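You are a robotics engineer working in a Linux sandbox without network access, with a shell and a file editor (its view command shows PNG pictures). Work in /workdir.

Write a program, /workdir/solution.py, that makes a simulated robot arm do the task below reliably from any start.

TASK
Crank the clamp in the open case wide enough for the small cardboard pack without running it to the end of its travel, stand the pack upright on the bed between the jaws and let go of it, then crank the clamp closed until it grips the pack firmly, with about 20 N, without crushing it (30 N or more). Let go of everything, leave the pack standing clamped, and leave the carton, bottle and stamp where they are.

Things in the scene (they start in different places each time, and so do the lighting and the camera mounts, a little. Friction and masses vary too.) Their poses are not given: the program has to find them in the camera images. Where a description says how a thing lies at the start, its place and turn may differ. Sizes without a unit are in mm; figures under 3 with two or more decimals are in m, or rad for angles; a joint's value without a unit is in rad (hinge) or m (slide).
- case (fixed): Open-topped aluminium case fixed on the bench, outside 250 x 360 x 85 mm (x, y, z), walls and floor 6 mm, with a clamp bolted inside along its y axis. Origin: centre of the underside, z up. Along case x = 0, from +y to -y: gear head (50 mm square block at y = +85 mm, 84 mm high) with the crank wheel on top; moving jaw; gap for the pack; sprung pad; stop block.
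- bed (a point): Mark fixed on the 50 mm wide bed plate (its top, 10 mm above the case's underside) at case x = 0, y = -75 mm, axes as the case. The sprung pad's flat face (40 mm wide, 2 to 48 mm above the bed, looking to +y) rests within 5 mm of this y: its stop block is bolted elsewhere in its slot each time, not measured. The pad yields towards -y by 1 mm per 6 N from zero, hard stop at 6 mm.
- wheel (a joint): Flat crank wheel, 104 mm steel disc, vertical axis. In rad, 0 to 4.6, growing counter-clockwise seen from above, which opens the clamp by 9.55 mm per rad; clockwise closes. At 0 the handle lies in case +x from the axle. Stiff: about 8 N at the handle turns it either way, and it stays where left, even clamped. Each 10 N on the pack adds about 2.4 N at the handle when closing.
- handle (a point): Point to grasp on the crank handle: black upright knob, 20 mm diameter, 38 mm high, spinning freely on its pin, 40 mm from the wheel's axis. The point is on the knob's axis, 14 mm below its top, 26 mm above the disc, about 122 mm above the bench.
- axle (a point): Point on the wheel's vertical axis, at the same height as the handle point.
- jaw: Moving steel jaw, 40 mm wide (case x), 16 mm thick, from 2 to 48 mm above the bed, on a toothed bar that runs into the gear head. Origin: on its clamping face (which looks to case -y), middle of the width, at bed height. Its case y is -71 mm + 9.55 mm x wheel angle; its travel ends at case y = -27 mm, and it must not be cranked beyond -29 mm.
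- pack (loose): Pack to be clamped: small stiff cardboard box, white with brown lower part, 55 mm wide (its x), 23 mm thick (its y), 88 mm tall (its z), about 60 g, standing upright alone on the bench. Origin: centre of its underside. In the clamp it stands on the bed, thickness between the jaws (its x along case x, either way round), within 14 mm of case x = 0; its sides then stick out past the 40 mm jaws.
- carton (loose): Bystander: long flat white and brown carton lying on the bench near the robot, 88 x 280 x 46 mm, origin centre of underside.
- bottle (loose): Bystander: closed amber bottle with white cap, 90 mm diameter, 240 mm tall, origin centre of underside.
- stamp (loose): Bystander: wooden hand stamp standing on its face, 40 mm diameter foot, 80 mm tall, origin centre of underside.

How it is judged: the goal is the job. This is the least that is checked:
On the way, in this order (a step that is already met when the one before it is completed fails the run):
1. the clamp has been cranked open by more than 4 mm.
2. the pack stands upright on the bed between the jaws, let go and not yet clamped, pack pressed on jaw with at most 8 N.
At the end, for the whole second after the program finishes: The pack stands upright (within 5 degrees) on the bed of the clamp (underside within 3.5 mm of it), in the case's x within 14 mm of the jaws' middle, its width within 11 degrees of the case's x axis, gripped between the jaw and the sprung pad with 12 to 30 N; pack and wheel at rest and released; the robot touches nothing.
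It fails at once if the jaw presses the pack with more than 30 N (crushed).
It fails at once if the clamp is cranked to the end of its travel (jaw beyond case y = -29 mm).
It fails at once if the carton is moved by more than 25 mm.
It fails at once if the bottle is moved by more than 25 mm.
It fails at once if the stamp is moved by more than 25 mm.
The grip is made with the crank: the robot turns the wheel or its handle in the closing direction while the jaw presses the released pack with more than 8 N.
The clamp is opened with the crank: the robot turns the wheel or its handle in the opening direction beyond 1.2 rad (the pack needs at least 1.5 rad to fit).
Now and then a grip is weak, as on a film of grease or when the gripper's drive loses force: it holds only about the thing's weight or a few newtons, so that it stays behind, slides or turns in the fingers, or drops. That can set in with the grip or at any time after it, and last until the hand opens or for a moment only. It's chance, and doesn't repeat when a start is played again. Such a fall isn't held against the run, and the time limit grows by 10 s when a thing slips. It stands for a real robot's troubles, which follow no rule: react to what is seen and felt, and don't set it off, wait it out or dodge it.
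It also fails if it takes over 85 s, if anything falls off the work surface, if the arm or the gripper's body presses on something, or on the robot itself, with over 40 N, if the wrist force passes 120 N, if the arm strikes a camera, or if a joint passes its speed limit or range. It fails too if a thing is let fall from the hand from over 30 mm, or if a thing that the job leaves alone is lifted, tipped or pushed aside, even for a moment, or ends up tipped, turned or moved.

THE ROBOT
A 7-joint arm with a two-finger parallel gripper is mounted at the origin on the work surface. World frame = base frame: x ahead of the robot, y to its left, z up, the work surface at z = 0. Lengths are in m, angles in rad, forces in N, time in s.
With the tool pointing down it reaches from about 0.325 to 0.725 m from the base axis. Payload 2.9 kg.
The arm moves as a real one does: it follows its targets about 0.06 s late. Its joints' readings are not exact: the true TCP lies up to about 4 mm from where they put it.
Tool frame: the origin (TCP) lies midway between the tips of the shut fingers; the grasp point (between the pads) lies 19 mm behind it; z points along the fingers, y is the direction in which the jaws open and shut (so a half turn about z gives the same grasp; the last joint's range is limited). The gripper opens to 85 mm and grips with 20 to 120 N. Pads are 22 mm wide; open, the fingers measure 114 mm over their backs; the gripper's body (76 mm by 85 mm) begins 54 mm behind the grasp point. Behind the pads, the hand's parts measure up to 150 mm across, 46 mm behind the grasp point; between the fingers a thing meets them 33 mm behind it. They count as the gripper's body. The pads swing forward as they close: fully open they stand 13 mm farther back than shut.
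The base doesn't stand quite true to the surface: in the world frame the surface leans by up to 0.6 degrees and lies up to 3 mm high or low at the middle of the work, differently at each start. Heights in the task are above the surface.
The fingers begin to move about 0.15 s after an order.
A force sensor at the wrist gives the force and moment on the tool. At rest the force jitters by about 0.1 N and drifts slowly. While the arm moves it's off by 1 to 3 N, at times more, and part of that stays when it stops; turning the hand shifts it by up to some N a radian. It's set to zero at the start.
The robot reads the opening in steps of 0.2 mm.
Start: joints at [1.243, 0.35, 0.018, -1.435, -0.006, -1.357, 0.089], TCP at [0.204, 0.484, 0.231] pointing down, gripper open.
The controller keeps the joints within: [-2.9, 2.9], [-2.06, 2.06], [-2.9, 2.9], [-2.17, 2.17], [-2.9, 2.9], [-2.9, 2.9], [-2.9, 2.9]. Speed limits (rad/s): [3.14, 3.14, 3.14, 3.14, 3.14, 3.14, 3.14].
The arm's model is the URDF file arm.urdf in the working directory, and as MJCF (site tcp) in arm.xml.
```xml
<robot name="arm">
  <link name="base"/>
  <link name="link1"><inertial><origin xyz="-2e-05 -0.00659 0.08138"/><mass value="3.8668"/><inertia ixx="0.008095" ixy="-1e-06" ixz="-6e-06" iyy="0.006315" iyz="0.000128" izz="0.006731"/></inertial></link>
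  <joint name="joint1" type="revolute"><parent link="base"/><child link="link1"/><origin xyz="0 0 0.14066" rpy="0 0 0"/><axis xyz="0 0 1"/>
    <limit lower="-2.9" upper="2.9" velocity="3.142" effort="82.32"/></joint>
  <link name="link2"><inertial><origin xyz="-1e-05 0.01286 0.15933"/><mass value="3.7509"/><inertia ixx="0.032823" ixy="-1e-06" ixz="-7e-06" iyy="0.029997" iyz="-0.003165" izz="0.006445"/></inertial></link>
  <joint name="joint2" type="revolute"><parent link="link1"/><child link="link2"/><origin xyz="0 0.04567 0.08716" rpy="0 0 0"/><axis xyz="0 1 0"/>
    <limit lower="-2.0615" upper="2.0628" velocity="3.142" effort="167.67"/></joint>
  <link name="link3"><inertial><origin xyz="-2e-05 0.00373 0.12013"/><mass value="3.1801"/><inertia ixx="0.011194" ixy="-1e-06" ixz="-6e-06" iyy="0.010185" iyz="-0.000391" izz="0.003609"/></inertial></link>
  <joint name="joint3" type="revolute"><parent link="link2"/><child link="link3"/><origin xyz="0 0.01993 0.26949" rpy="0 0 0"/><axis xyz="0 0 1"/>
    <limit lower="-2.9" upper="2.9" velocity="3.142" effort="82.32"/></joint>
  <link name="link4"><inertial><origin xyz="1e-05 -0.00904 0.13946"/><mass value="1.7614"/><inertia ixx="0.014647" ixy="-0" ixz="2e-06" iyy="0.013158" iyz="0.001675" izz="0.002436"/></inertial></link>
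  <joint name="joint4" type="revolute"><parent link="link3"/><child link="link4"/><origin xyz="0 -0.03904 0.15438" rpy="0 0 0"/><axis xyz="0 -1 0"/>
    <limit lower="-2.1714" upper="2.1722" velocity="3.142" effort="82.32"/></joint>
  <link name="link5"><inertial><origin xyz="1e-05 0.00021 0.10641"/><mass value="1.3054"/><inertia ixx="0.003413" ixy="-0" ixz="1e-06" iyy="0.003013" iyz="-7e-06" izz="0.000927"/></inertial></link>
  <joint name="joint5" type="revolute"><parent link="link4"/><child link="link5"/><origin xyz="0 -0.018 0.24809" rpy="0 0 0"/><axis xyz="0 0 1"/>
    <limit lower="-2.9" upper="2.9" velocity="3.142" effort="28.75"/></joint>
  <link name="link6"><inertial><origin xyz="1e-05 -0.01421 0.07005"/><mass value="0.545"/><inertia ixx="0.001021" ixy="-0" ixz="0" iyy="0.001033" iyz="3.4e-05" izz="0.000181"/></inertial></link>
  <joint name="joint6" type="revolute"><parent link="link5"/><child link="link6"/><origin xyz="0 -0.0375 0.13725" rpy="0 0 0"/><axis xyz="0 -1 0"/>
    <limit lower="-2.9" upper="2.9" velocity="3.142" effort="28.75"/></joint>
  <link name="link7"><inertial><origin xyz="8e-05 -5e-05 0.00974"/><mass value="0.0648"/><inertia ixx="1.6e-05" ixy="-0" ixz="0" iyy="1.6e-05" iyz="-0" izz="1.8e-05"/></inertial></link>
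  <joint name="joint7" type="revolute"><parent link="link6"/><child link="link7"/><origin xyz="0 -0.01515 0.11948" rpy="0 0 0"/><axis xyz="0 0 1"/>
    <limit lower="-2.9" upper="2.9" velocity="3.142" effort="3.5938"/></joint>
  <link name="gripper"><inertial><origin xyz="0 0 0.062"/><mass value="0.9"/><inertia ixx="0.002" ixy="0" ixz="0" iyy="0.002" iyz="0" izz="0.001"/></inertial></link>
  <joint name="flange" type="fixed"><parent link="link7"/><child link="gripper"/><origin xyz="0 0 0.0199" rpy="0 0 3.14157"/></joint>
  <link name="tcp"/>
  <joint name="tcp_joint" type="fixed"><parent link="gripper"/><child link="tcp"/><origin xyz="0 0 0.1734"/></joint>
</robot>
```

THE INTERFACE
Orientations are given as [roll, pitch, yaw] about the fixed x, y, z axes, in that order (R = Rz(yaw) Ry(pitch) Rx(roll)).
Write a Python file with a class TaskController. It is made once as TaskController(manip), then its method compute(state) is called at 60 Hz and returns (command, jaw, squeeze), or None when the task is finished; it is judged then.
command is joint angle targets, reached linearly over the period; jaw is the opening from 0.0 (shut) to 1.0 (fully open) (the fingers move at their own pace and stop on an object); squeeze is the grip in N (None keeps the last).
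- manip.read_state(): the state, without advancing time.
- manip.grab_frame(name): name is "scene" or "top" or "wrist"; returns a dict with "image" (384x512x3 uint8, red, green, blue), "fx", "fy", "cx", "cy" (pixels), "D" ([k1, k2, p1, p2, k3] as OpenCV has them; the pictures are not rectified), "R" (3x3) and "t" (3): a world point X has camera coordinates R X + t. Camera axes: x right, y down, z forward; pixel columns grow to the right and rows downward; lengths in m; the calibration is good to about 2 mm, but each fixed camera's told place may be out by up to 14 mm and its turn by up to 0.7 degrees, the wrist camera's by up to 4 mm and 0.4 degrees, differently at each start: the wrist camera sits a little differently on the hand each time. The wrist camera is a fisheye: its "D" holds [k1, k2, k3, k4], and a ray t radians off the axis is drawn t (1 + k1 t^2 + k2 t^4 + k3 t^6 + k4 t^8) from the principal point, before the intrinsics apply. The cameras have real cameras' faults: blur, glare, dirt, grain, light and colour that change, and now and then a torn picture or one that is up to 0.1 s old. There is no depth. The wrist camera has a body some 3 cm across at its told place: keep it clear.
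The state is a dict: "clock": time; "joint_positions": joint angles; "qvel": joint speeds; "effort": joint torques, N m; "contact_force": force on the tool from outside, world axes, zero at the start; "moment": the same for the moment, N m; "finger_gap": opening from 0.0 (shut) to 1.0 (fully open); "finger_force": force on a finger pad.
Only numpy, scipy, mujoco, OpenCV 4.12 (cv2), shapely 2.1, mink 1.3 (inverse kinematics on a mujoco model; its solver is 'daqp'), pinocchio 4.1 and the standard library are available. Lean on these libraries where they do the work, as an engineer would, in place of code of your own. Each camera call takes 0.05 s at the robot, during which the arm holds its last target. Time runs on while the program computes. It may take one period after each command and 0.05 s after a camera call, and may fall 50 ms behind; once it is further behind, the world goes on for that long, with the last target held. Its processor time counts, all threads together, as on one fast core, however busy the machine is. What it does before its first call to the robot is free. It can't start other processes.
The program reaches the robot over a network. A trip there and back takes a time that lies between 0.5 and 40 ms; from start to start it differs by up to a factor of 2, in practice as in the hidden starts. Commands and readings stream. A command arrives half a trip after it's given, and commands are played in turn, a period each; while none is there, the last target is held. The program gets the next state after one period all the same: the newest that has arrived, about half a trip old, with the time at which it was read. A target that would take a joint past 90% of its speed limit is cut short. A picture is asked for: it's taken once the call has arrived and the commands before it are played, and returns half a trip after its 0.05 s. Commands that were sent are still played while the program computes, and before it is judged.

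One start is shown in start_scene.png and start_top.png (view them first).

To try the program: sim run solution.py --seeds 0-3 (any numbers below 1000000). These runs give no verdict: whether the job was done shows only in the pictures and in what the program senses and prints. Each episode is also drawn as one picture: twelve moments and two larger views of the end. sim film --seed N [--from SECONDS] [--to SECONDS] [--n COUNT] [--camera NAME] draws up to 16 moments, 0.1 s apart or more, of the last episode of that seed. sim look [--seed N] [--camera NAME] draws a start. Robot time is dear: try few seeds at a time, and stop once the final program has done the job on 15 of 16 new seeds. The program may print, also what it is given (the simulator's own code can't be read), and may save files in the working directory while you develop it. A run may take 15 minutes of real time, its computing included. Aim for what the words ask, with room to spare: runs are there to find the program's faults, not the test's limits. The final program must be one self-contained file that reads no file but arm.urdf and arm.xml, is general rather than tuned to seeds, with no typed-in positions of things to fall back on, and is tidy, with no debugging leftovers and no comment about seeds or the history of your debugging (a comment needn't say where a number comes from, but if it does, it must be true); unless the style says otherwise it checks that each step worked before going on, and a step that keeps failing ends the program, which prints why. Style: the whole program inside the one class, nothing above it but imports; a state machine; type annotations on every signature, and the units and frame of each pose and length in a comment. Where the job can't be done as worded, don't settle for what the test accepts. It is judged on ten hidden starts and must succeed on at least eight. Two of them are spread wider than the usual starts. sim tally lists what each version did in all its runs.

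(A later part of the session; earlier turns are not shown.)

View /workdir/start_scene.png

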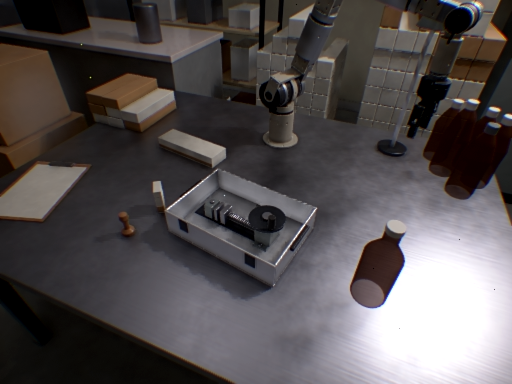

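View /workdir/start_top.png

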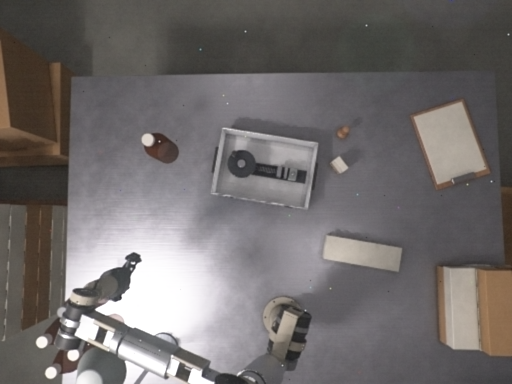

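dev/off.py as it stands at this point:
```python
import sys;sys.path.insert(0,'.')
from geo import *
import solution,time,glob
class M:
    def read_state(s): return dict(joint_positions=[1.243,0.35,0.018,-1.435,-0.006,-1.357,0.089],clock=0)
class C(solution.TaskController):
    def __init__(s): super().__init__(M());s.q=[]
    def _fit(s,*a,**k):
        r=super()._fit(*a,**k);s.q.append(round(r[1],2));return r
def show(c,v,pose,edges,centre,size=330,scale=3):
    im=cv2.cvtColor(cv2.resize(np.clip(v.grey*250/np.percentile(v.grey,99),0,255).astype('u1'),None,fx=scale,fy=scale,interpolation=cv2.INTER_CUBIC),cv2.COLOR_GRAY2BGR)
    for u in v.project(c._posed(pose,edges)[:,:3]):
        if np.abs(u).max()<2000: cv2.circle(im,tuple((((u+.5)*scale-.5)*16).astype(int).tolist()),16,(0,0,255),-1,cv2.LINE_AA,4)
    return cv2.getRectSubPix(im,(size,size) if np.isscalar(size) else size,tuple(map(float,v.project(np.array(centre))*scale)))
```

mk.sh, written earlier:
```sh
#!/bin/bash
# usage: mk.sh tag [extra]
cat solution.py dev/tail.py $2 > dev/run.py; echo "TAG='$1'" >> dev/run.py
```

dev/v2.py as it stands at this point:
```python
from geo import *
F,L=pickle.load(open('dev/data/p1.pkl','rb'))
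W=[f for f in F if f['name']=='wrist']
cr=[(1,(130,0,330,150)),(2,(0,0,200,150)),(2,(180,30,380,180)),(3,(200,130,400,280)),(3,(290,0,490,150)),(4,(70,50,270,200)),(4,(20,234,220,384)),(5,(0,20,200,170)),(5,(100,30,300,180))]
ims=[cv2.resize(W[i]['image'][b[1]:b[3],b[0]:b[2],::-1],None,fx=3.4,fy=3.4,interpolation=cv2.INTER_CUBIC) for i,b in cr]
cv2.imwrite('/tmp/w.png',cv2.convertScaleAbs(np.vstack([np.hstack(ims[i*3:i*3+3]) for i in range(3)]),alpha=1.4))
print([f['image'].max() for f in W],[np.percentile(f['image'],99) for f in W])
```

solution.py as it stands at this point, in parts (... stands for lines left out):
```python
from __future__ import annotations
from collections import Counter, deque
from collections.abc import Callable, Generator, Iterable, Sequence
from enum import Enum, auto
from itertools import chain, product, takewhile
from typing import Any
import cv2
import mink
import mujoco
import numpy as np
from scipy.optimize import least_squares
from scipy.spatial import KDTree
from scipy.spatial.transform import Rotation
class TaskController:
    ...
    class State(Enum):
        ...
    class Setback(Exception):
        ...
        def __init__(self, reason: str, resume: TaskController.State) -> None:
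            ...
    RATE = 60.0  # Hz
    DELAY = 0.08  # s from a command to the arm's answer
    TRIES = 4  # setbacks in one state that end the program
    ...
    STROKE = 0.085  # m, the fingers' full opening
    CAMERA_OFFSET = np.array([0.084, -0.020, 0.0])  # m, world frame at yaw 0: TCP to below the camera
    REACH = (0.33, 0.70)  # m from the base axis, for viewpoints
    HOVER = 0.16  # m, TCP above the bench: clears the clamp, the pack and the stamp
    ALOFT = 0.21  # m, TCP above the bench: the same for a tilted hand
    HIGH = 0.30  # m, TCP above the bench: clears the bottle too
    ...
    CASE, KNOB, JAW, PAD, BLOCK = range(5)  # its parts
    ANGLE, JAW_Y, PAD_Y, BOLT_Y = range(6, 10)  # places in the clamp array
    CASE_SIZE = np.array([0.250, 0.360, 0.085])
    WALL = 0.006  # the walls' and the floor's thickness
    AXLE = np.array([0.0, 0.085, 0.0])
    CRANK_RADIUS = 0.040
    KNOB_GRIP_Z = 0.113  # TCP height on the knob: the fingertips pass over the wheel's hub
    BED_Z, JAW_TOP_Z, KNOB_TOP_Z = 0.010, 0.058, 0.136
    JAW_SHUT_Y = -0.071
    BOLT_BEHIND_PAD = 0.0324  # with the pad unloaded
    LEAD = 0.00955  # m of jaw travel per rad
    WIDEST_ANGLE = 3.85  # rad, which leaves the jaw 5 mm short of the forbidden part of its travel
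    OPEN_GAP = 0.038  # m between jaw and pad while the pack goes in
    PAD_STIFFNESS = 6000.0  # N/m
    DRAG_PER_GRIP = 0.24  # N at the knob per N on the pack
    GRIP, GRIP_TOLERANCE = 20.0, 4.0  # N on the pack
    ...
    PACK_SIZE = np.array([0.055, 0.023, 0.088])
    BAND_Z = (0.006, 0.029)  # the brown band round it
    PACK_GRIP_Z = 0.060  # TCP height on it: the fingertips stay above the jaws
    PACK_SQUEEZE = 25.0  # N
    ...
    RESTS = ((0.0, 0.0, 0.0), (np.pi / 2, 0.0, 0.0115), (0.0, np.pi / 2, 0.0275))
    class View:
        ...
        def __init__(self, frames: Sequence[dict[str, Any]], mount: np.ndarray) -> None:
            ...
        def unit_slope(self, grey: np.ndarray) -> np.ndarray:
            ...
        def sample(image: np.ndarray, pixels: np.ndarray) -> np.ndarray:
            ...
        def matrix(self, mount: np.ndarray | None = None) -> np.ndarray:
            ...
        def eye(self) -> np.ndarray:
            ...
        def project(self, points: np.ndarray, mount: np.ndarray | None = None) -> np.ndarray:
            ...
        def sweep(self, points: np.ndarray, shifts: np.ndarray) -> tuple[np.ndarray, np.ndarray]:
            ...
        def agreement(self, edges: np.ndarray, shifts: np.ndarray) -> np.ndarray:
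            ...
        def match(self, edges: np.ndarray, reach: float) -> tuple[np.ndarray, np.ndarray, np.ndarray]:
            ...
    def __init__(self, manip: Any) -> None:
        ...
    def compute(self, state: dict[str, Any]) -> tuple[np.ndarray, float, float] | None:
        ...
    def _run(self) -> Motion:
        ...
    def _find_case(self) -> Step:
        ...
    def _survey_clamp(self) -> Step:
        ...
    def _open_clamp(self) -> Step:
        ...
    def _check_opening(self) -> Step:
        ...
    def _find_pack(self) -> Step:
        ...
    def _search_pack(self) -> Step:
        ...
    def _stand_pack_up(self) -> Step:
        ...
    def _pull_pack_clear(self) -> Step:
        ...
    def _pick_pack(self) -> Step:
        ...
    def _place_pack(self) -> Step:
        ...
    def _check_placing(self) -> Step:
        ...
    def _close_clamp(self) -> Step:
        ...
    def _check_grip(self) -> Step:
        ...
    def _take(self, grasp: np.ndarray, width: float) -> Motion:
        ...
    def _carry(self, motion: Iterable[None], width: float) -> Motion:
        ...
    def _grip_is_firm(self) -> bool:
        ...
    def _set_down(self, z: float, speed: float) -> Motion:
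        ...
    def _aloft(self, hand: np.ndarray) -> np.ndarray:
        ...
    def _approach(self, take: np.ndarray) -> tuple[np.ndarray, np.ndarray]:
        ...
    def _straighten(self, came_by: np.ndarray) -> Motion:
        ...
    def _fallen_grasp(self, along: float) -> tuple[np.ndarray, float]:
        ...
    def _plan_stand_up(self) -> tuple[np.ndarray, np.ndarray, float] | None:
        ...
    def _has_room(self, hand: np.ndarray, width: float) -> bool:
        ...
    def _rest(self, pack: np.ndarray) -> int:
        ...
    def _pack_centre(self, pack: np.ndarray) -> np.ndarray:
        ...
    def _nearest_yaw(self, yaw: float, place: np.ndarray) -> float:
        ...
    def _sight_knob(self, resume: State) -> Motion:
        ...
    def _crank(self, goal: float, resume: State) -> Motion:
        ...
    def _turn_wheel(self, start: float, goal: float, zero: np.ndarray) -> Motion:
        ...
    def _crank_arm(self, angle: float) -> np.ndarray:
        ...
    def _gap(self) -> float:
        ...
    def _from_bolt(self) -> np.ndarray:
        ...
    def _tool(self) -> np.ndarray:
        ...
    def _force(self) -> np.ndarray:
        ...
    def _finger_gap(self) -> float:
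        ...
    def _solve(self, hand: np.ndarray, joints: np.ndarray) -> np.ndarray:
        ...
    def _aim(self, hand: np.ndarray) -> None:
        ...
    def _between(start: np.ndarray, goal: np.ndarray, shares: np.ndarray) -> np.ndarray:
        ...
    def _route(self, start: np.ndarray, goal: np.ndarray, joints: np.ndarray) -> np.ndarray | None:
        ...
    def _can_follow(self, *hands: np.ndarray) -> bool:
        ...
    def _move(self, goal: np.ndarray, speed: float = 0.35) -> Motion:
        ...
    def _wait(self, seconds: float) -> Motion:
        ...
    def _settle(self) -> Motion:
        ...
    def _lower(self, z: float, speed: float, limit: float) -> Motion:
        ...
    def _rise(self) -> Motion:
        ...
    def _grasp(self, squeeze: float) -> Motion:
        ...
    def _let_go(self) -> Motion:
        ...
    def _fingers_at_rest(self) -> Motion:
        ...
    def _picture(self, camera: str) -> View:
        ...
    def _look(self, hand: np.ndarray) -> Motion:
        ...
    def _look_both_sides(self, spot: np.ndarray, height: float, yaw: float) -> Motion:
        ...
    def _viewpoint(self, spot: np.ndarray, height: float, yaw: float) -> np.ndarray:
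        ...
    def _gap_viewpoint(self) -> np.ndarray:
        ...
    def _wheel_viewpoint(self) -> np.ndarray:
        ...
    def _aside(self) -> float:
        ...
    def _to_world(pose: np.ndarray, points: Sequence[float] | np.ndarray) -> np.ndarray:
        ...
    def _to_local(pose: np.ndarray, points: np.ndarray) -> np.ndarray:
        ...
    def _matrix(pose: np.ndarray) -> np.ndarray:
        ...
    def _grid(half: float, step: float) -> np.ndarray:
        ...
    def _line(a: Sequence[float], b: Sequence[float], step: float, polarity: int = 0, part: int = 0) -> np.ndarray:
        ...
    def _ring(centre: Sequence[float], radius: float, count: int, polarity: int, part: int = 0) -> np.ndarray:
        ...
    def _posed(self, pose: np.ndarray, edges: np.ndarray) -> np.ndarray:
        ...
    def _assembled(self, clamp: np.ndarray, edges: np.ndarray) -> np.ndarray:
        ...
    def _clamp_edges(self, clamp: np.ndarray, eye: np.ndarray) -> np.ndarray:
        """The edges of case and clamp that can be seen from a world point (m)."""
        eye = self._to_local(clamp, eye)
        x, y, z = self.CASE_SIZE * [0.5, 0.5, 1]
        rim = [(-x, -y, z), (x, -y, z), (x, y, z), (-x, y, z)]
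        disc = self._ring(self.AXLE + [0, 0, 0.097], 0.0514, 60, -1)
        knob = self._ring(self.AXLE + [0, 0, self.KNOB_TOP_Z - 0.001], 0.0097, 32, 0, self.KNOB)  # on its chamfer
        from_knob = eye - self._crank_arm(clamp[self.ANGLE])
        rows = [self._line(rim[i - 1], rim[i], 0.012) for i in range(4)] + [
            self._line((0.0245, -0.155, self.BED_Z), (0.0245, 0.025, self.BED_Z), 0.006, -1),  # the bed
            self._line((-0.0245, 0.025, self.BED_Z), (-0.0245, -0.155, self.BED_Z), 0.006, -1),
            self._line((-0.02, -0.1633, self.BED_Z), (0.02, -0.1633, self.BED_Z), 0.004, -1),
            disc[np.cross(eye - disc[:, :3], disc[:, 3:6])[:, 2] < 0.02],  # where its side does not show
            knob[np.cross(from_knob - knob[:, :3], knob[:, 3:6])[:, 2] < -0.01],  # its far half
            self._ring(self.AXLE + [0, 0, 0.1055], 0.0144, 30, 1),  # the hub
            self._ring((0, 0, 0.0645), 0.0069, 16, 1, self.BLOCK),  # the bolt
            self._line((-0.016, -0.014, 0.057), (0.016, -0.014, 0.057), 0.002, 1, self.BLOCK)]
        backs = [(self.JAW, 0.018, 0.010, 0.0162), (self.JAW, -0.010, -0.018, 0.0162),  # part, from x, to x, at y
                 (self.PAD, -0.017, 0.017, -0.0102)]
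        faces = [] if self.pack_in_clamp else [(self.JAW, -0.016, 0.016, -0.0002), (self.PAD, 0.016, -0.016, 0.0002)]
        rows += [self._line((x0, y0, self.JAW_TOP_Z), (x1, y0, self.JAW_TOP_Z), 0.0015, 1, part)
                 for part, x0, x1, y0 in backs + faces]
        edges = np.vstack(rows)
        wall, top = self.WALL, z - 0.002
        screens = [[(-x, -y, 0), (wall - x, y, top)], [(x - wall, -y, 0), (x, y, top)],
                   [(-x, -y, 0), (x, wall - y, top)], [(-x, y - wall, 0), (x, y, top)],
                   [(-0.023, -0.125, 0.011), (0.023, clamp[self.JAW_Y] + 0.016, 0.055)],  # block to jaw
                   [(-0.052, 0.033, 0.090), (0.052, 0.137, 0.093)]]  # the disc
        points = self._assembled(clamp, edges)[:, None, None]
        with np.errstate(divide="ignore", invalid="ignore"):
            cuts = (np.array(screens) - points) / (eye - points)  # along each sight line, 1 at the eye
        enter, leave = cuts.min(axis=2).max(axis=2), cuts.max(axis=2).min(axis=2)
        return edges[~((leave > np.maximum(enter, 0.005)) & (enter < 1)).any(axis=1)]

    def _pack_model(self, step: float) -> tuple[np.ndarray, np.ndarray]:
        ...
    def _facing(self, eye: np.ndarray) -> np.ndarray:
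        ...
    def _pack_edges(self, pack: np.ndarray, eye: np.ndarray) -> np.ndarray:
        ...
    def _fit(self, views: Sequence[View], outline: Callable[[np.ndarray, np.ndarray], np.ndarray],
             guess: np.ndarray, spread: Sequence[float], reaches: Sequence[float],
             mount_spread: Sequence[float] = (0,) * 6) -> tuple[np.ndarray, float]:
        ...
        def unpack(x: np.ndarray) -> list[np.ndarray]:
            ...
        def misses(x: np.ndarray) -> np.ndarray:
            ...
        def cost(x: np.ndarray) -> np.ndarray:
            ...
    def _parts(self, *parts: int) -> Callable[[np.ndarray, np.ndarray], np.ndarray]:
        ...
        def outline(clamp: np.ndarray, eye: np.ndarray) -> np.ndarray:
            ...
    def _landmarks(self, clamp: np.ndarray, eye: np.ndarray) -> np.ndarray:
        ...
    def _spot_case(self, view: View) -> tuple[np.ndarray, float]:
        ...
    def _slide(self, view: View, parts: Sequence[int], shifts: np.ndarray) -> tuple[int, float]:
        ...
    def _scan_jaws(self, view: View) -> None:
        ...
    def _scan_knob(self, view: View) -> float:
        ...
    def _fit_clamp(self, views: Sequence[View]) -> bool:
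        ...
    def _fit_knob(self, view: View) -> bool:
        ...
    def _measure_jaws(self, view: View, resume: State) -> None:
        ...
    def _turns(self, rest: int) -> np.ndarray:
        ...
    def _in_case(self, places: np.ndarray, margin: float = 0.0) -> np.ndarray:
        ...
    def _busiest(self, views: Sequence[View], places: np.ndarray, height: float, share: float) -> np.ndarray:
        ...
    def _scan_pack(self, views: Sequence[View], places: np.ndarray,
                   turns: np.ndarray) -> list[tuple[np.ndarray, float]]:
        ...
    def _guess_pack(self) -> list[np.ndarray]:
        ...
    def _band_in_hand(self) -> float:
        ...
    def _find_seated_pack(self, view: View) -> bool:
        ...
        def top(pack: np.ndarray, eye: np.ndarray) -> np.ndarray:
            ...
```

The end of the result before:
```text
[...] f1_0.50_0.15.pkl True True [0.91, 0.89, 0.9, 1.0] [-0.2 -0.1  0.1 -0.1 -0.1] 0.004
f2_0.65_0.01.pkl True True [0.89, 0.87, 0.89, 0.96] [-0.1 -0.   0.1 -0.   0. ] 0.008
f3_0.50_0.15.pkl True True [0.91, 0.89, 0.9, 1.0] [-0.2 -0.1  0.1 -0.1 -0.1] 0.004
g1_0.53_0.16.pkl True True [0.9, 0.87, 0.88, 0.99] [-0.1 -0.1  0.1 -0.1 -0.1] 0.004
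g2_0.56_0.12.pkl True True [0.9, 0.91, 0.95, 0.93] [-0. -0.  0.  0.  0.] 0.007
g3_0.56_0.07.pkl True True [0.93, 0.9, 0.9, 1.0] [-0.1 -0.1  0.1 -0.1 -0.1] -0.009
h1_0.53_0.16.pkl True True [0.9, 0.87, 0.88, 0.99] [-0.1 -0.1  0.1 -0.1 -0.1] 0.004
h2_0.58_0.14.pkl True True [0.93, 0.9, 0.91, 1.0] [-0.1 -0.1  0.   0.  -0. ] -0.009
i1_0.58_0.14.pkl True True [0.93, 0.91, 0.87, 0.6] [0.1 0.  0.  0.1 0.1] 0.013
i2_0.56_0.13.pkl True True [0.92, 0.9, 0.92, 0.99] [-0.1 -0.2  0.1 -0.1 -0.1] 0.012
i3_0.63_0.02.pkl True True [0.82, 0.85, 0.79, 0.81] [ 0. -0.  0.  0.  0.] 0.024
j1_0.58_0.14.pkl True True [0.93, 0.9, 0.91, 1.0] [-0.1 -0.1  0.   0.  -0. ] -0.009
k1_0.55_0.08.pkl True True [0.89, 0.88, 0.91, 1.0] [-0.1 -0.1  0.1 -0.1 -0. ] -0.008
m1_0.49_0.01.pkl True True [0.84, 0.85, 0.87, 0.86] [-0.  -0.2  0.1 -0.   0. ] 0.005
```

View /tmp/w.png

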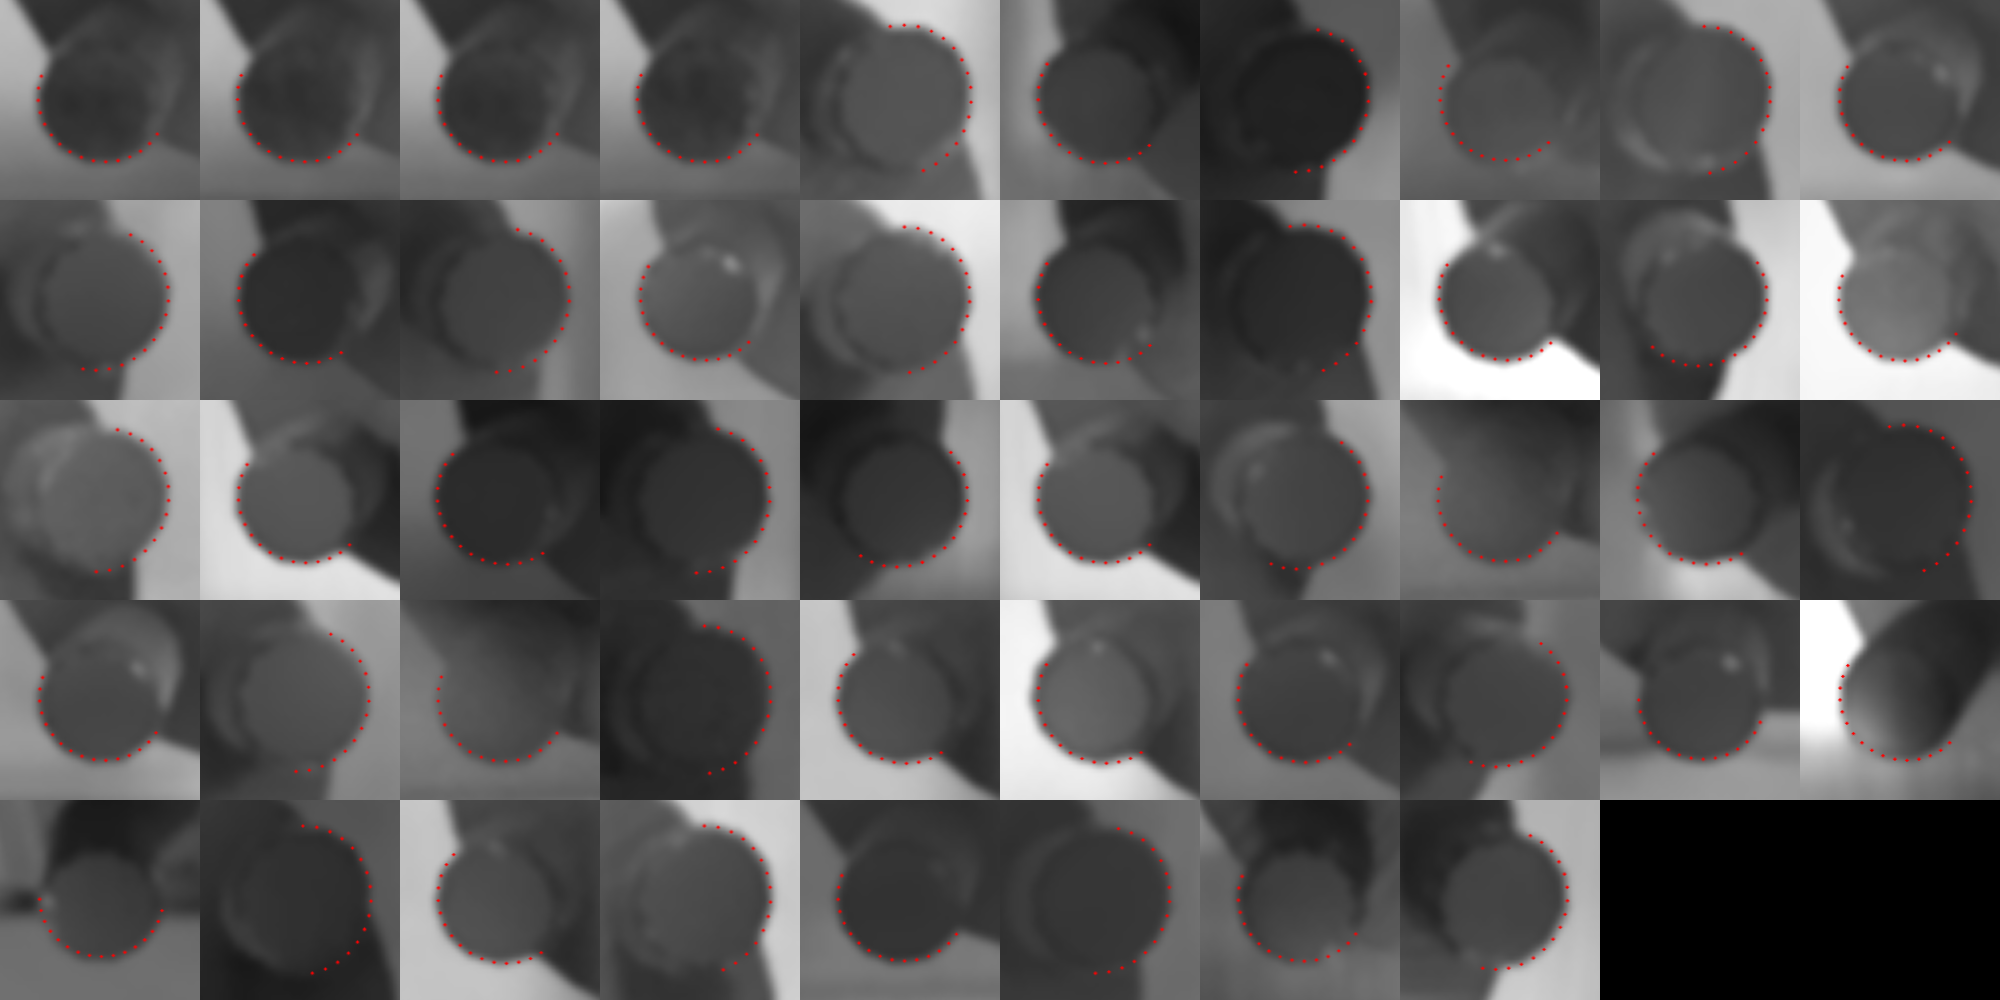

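```bash
cd /workdir && sed -i 's/\[:, 2\] < -0.01\],  # its far half/[:, 2] < -0.009],  # its far half/' solution.py && grep -n "far half" solution.py && md5sum solution.py && sim run solution.py --seeds 200-203
```

```text
856:            knob[np.cross(from_knob - knob[:, :3], knob[:, 3:6])[:, 2] < -0.009],  # its far half
b13cbf2fbd5ef69ec667c3137b459d63  solution.py
seed 200: ran (33.58 s, 0.53 s of it while the program computed)
  peaks (forces smoothed over 0.04 s; joint_speed as a share of its limit): {'wrist_N': 14.83, 'joint_speed': 0.79}
  printed:
    21.8 s, FIND_PACK: no pack where it was expected
    25.4 s, FIND_PACK: no pack where it was expected
    28.4 s, FIND_PACK: no pack where it was expected
    32.1 s, FIND_PACK: no pack where it was expected
    Giving up: FIND_PACK failed 4 times.
seed 201: ran (47.54 s, 0.48 s of it while the program computed)
  peaks (forces smoothed over 0.04 s; joint_speed as a share of its limit): {'wrist_N': 15.02, 'joint_speed': 0.79}
  printed:
    Done at 46.0 s: the pack is held with 21.1 N.
seed 202: ran (50.41 s, 0.43 s of it while the program computed)
  peaks (forces smoothed over 0.04 s; joint_speed as a share of its limit): {'wrist_N': 15.3, 'joint_speed': 0.79}
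  printed:
    34.7 s, CLOSE_CLAMP: the knob is not where the jaw puts it
    36.8 s, CHECK_GRIP: the pack is held with 0 N
    Done at 48.9 s: the pack is held with 22.8 N.
seed 203: ran (56.18 s, 0.51 s of it while the program computed)
  peaks (forces smoothed over 0.04 s; joint_speed as a share of its limit): {'wrist_N': 15.34, 'joint_speed': 0.79}
  printed:
    27.2 s, PICK_PACK: the pack is not held firmly
    Done at 54.7 s: the pack is held with 21.4 N.
seed 200 drawn, picture: /workdir/pics/film_43_200.png
seed 201 drawn, picture: /workdir/pics/film_43_201.png
seed 202 drawn, picture: /workdir/pics/film_43_202.png
seed 203 drawn, picture: /workdir/pics/film_43_203.png
4 run
```

View /workdir/pics/film_43_200.png

View /workdir/pics/film_43_202.png

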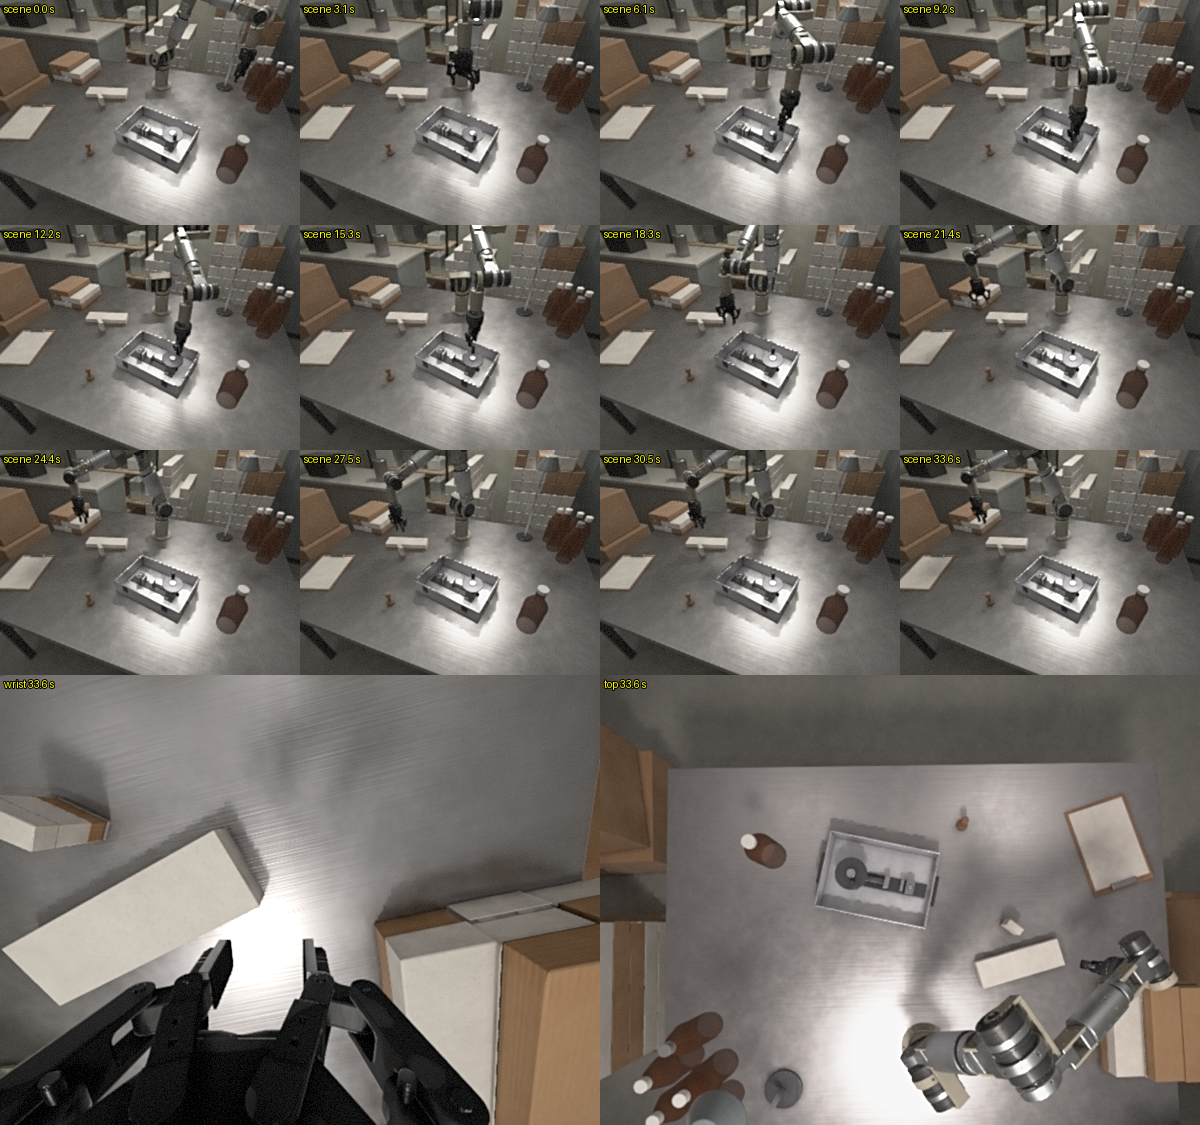

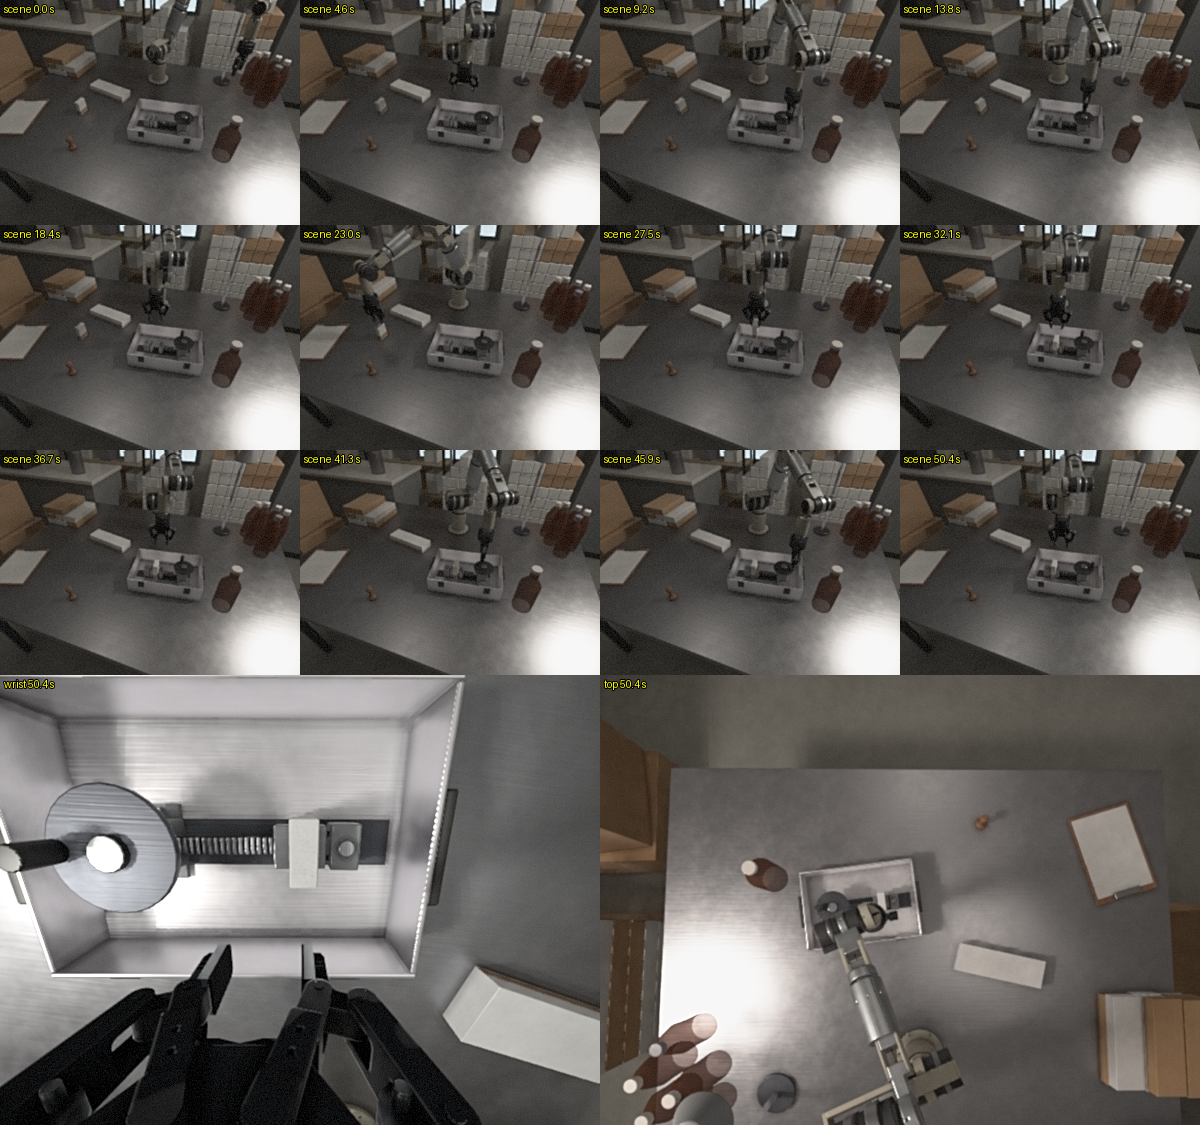

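```bash
cd /workdir && dev/mk.sh n1 && sim run dev/run.py --seeds 200 && sim run dev/run.py --seeds 202; ls dev/data; ls dev
```

```text
seed 200: ran (34.01 s, 0.54 s of it while the program computed)
  peaks (forces smoothed over 0.04 s; joint_speed as a share of its limit): {'wrist_N': 14.81, 'joint_speed': 0.79}
  printed:
      FIND_CASE 0.0-0.0 ang 0.000 jaw -71.00 (by ang -71.00) pad -75.00 p-b 32.40 gap 4.00 q []
      SURVEY_CLAMP 0.0-7.0 ang 0.683 jaw -64.51 (by ang -64.48) pad -74.93 p-b 31.85 gap 10.42 q [0.91, 0.89]
        case [ 0.5441  0.1398 -0.0032  0.0011 -0.0018 -0.2152] mount [ 0.0011  0.0011 -0.0012 -0.0001 -0.0032 -0.0003]
      OPEN_CLAMP 7.0-15.7 ang 0.679 jaw -64.51 (by ang -64.52) pad -74.93 p-b 31.85 gap 10.42 q [0.89, 0.99]
      CHECK_OPENING 15.7-17.3 ang 0.679 jaw -36.63 (by ang -64.52) pad -75.04 p-b 32.05 gap 38.41 q [0.79, 0.96]
      FIND_PACK 17.3-22.2 ang 0.679 jaw -36.63 (by ang -64.52) pad -75.04 p-b 32.05 gap 38.41 q [0.93, 0.62, 0.18]
        pack [0. 0. 0. 0. 0. 0.]
    22.2 s, FIND_PACK: no pack where it was expected
      FIND_PACK 22.2-25.8 ang 0.679 jaw -36.63 (by ang -64.52) pad -75.04 p-b 32.05 gap 38.41 q [0.33]
        pack [0. 0. 0. 0. 0. 0.]
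    25.8 s, FIND_PACK: no pack where it was expected
      FIND_PACK 25.8-28.8 ang 0.679 jaw -36.63 (by ang -64.52) pad -75.04 p-b 32.05 gap 38.41 q [0.43]
        pack [0. 0. 0. 0. 0. 0.]
    28.8 s, FIND_PACK: no pack where it was expected
      FIND_PACK 28.8-32.4 ang 0.679 jaw -36.63 (by ang -64.52) pad -75.04 p-b 32.05 gap 38.41 q [0.33]
        pack [0. 0. 0. 0. 0. 0.]
    32.4 s, FIND_PACK: no pack where it was expected
    Giving up: FIND_PACK failed 4 times.
      saved dev/data/r_n1_0.54_0.14.pkl
seed 200 drawn, picture: /workdir/pics/film_44_200.png
1 run
seed 202: ran (46.37 s, 0.64 s of it while the program computed)
  peaks (forces smoothed over 0.04 s; joint_speed as a share of its limit): {'wrist_N': 14.76, 'joint_speed': 0.79}
  printed:
      FIND_CASE 0.0-0.0 ang 0.000 jaw -71.00 (by ang -71.00) pad -75.00 p-b 32.40 gap 4.00 q []
      SURVEY_CLAMP 0.0-6.8 ang 0.497 jaw -67.11 (by ang -66.25) pad -76.43 p-b 32.25 gap 9.31 q [0.8, 0.86]
        case [ 0.4751  0.1913 -0.0056  0.0012  0.0057  0.1397] mount [ 0.0024 -0.0018 -0.0032  0.0005  0.001   0.0025]
      OPEN_CLAMP 6.8-15.5 ang 0.496 jaw -67.11 (by ang -66.26) pad -76.43 p-b 32.25 gap 9.31 q [0.79, 0.93]
      CHECK_OPENING 15.5-17.1 ang 0.496 jaw -38.24 (by ang -66.26) pad -76.55 p-b 32.28 gap 38.32 q [0.66, 0.98]
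      FIND_PACK 17.1-21.1 ang 0.496 jaw -38.24 (by ang -66.26) pad -76.55 p-b 32.28 gap 38.32 q [0.96, 0.99, 0.73]
        pack [ 0.5115 -0.3187 -0.0045  0.      0.     -0.0567]
        band 39.6 ff 25.6 gap 22.4
        band 39.5 ff 25.4 gap 22.4
      PICK_PACK 21.1-25.3 ang 0.496 jaw -38.24 (by ang -66.26) pad -76.55 p-b 32.28 gap 38.32 q []
      PLACE_PACK 25.3-31.7 ang 0.496 jaw -38.24 (by ang -66.26) pad -76.55 p-b 32.28 gap 38.32 q []
      CHECK_PLACING 31.7-32.7 ang 0.496 jaw -37.94 (by ang -66.26) pad -76.73 p-b 32.09 gap 38.79 q [0.86, 0.71, 0.99]
      CLOSE_CLAMP 32.7-42.8 ang 3.500 jaw -37.94 (by ang -37.57) pad -76.73 p-b 32.09 gap 38.79 q [0.79, 0.97]
        by jaw/pad N [18.5 15.8] by pack 19.6 drag 7.9 pack [ -0.1 -68.4  10. ]
      CHECK_GRIP 42.8-44.6 ang 3.500 jaw -56.19 (by ang -37.57) pad -79.21 p-b 29.46 gap 23.02 q [0.87, 0.71, 0.99]
    Done at 44.6 s: the pack is held with 18.5 N.
      saved dev/data/r_n1_0.48_0.19.pkl
seed 202 drawn, picture: /workdir/pics/film_45_202.png
1 run
fit.pkl
knobs.pkl
p1.pkl
p2_0.428_0.122.pkl
p2_0.489_0.032.pkl
p2_0.607_0.173.pkl
p2_0.617_-0.008.pkl
p2_0.617_-0.033.pkl
p2_0.628_0.180.pkl
r_a_0.59_0.10.pkl
r_b_0.59_0.10.pkl
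r_c_0.42_0.09.pkl
r_c_0.44_-0.01.pkl
r_c_0.51_0.09.pkl
r_c_0.66_0.13.pkl
r_d_0.44_0.12.pkl
r_d_0.50_0.13.pkl
r_d_0.60_0.17.pkl
r_d_0.63_0.17.pkl
r_f1_0.50_0.15.pkl
r_f2_0.65_0.01.pkl
r_f3_0.50_0.15.pkl
r_g1_0.53_0.16.pkl
r_g2_0.56_0.12.pkl
r_g3_0.56_0.07.pkl
r_h1_0.53_0.16.pkl
r_h2_0.58_0.14.pkl
r_i1_0.58_0.14.pkl
r_i2_0.56_0.13.pkl
r_i3_0.63_0.02.pkl
r_j1_0.58_0.14.pkl
r_k1_0.55_0.08.pkl
r_m1_0.49_0.01.pkl
r_n1_0.48_0.19.pkl
r_n1_0.54_0.14.pkl
core.py
data
ed.py
fault.py
fault2.py
fault3.py
geo.py
looks
mk.sh
off.py
pl.py
plot.py
probe1.py
probe2.py
probe2_tail.py
replay.py
run.py
runf.sh
sh.py
solution_before_tidy.py
t1.py
t10.py
t11.py
t12.py
t13.py
t14.py
t15.py
t16.py
t17.py
t2.py
t20.py
t21.py
t22.py
t23.py
t3.py
t4.py
t5.py
t6.py
t7.py
t8.py
t9.py
tail.py
v1.py
v2.py
v3.py
v4.py
```

```bash
cd /workdir && export OMP_NUM_THREADS=1 && cat > dev/t24.py <<'EOF'
from off import *
R,L=pickle.load(open('dev/data/r_n1_0.54_0.14.pkl','rb'));c=C()
V=lambda r:c.View(r['frames'],c.mounts[r['cam']])
r=[r for r in R if r['state']=='FIND_PACK'][0];c.clamp=r['clamp'].copy();c.mounts['wrist'][:]=r['mount'];c.fixed_views=[V(R[0]),V(R[1])]
sc=c._scan_pack;last=[];c._scan_pack=lambda *a:(last.append(sc(*a)),last[-1])[1]
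g=c._guess_pack();print(last[-1],c.q,c.mounts)
pl=np.array([.42,-.33,c.clamp[2]])+c._grid(.08,.003)
T=[]
for vs in([0],[1],[0,1]): print(vs,sc([c.fixed_views[i] for i in vs],pl,c._turns(0)))
true=sc([c.fixed_views[0]],pl,c._turns(0))[0][0]
rows=[]
for v,rr in zip(c.fixed_views,R):
    row=[show(c,v,p,c._pack_edges(p,v.eye()),c._pack_centre(p),400,5) for p in [true,*g]]
    u=v.project(c._pack_centre(true));row.append(cv2.resize(cv2.getRectSubPix(np.uint8(v.brown*255),(80,80),tuple(map(float,u))),(400,400))[...,None].repeat(3,2))
    row.append(cv2.resize(cv2.getRectSubPix(rr['frames'][1]['image'][...,::-1].copy(),(80,80),tuple(map(float,u))),(400,400)))
    rows.append(np.hstack(row))
cv2.imwrite('/tmp/w.png',np.vstack(rows))
EOF
python3 dev/t24.py; python3 dev/replay.py $(ls dev/data/r_[c-dgkm]*.pkl dev/data/r_b*.pkl dev/data/r_i[23]*.pkl dev/data/r_f[23]*.pkl dev/data/r_j1*) 2>&1 | cut -c1-100
```

View /tmp/w.png

```text
[(array([ 0.365 , -0.34  , -0.0032,  0.    ,  0.    ,  0.6283]), 0.3250830005854368), (array([ 0.325 , -0.44  , -0.0032,  0.    ,  0.    ,  2.0944]), 0.30972567200660706)] [0.93, 0.62] {'top': array([-0.0137, -0.0085,  0.0099,  0.0028, -0.0018,  0.0045]), 'scene': array([-0.0329, -0.0107, -0.0007, -0.0048, -0.0004,  0.0079]), 'wrist': array([ 0.0011,  0.0011, -0.0012, -0.0001, -0.0032, -0.0003])}
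[0] [(array([ 0.382 , -0.299 , -0.0032,  0.    ,  0.    ,  0.8378]), 0.5898010567761958), (array([ 0.346 , -0.401 , -0.0032,  0.    ,  0.    ,  1.885 ]), 0.41170307993888855)]
[1] [(array([ 0.367 , -0.347 , -0.0032,  0.    ,  0.    ,  0.8378]), 0.7100423574447632), (array([ 0.448 , -0.287 , -0.0032,  0.    ,  0.    ,  1.885 ]), 0.2718279198743403)]
[0, 1] [(array([ 0.388 , -0.293 , -0.0032,  0.    ,  0.    ,  0.8378]), 0.32925264252116904), (array([ 0.367 , -0.341 , -0.0032,  0.    ,  0.    ,  0.6283]), 0.3239752482622862)]
r_b_0.59_0.10.pkl      guess [0.73, 0.35] 0.7s err 2 scan 0.69 q 0.58 dz 1.7/-0.9 stamp 37 [ 0.73 -0
r_c_0.42_0.09.pkl      guess [0.64, 0.37] 0.6s err 2 scan 0.67 q 0.67 dz 3.1/1.7 stamp 41 [ 0.71 -0.
r_c_0.44_-0.01.pkl     guess [0.64, 0.33] 0.8s err 4 scan 0.69 q 0.65 dz 2.2/0.5 stamp 42 [ 0.74 -0.
r_c_0.51_0.09.pkl      guess [0.69, 0.39] 0.9s err 5 scan 0.66 q 0.44 dz 1.7/1.9 stamp 30 [ 0.71 -0.
r_c_0.66_0.13.pkl      guess [0.71, 0.4] 0.8s err 3 scan 0.79 q 0.73 dz 3.3/2.9 stamp 33 [ 0.7  -0.2
r_d_0.44_0.12.pkl      guess [0.59, 0.37] 0.8s err 12 scan 0.66 q 0.58 dz 3.3/4.6 stamp 26 [ 0.78 -0
r_d_0.50_0.13.pkl      guess [0.61, 0.35] 0.6s err 1 scan 0.76 q 0.72 dz 2.2/0.8 stamp 34 [ 0.76 -0.
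r_d_0.60_0.17.pkl      guess [0.65, 0.31] 0.8s err 1 scan 0.74 q 0.66 dz 3.8/5.4 stamp 29 [ 0.69 -0.
r_d_0.63_0.17.pkl      guess [0.52, 0.3] 0.8s err 4 scan 0.72 q 0.61 dz 2.3/3.5 stamp 13 [ 0.77 -0.2
r_f2_0.65_0.01.pkl     guess [0.68, 0.34] 0.5s err 4 scan 0.87 q 0.64 dz 4.8/-0.3 stamp 35 [ 0.7  -0
r_f3_0.50_0.15.pkl     guess [0.75, 0.3] 0.5s err 4 scan 0.99 q 0.70 dz 3.3/-0.9 stamp 14 [ 0.71 -0.
r_g1_0.53_0.16.pkl     guess [0.59, 0.39] 0.6s err 16 scan 0.66 q 0.65 dz 4.0/1.8 stamp 36 [ 0.75 -0
r_g2_0.56_0.12.pkl     guess [0.67, 0.32] 0.5s err 4 scan 0.65 q 0.65 dz 2.5/-0.9 stamp 32 [ 0.69 -0
r_g3_0.56_0.07.pkl     guess [0.48, 0.3] 0.5s err 18 scan 0.64 q 0.57 dz 2.2/3.4 stamp 20 [ 0.71 -0.
r_i2_0.56_0.13.pkl     guess [0.4, 0.35] 0.5s err 3 scan 0.86 q 0.71 dz 3.0/3.7 stamp 29 [ 0.74 -0.2
r_i3_0.63_0.02.pkl     guess [0.74, 0.31] 0.5s err 2 scan 0.73 q 0.61 dz 3.3/4.5 stamp 40 [ 0.74 -0.
r_j1_0.58_0.14.pkl     guess [0.57, 0.34] 0.5s err 0 scan 0.88 q 0.69 dz 2.3/0.1 stamp 28 [ 0.74 -0.
r_k1_0.55_0.08.pkl     guess [0.69, 0.3] 0.5s err 5 scan 0.70 q 0.61 dz 2.8/1.4 stamp 35 [ 0.72 -0.1
r_m1_0.49_0.01.pkl     guess [0.69, 0.28] 0.8s err 2 scan 0.81 q 0.76 dz 3.3/0.4 stamp 43 [ 0.7  -0.
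```

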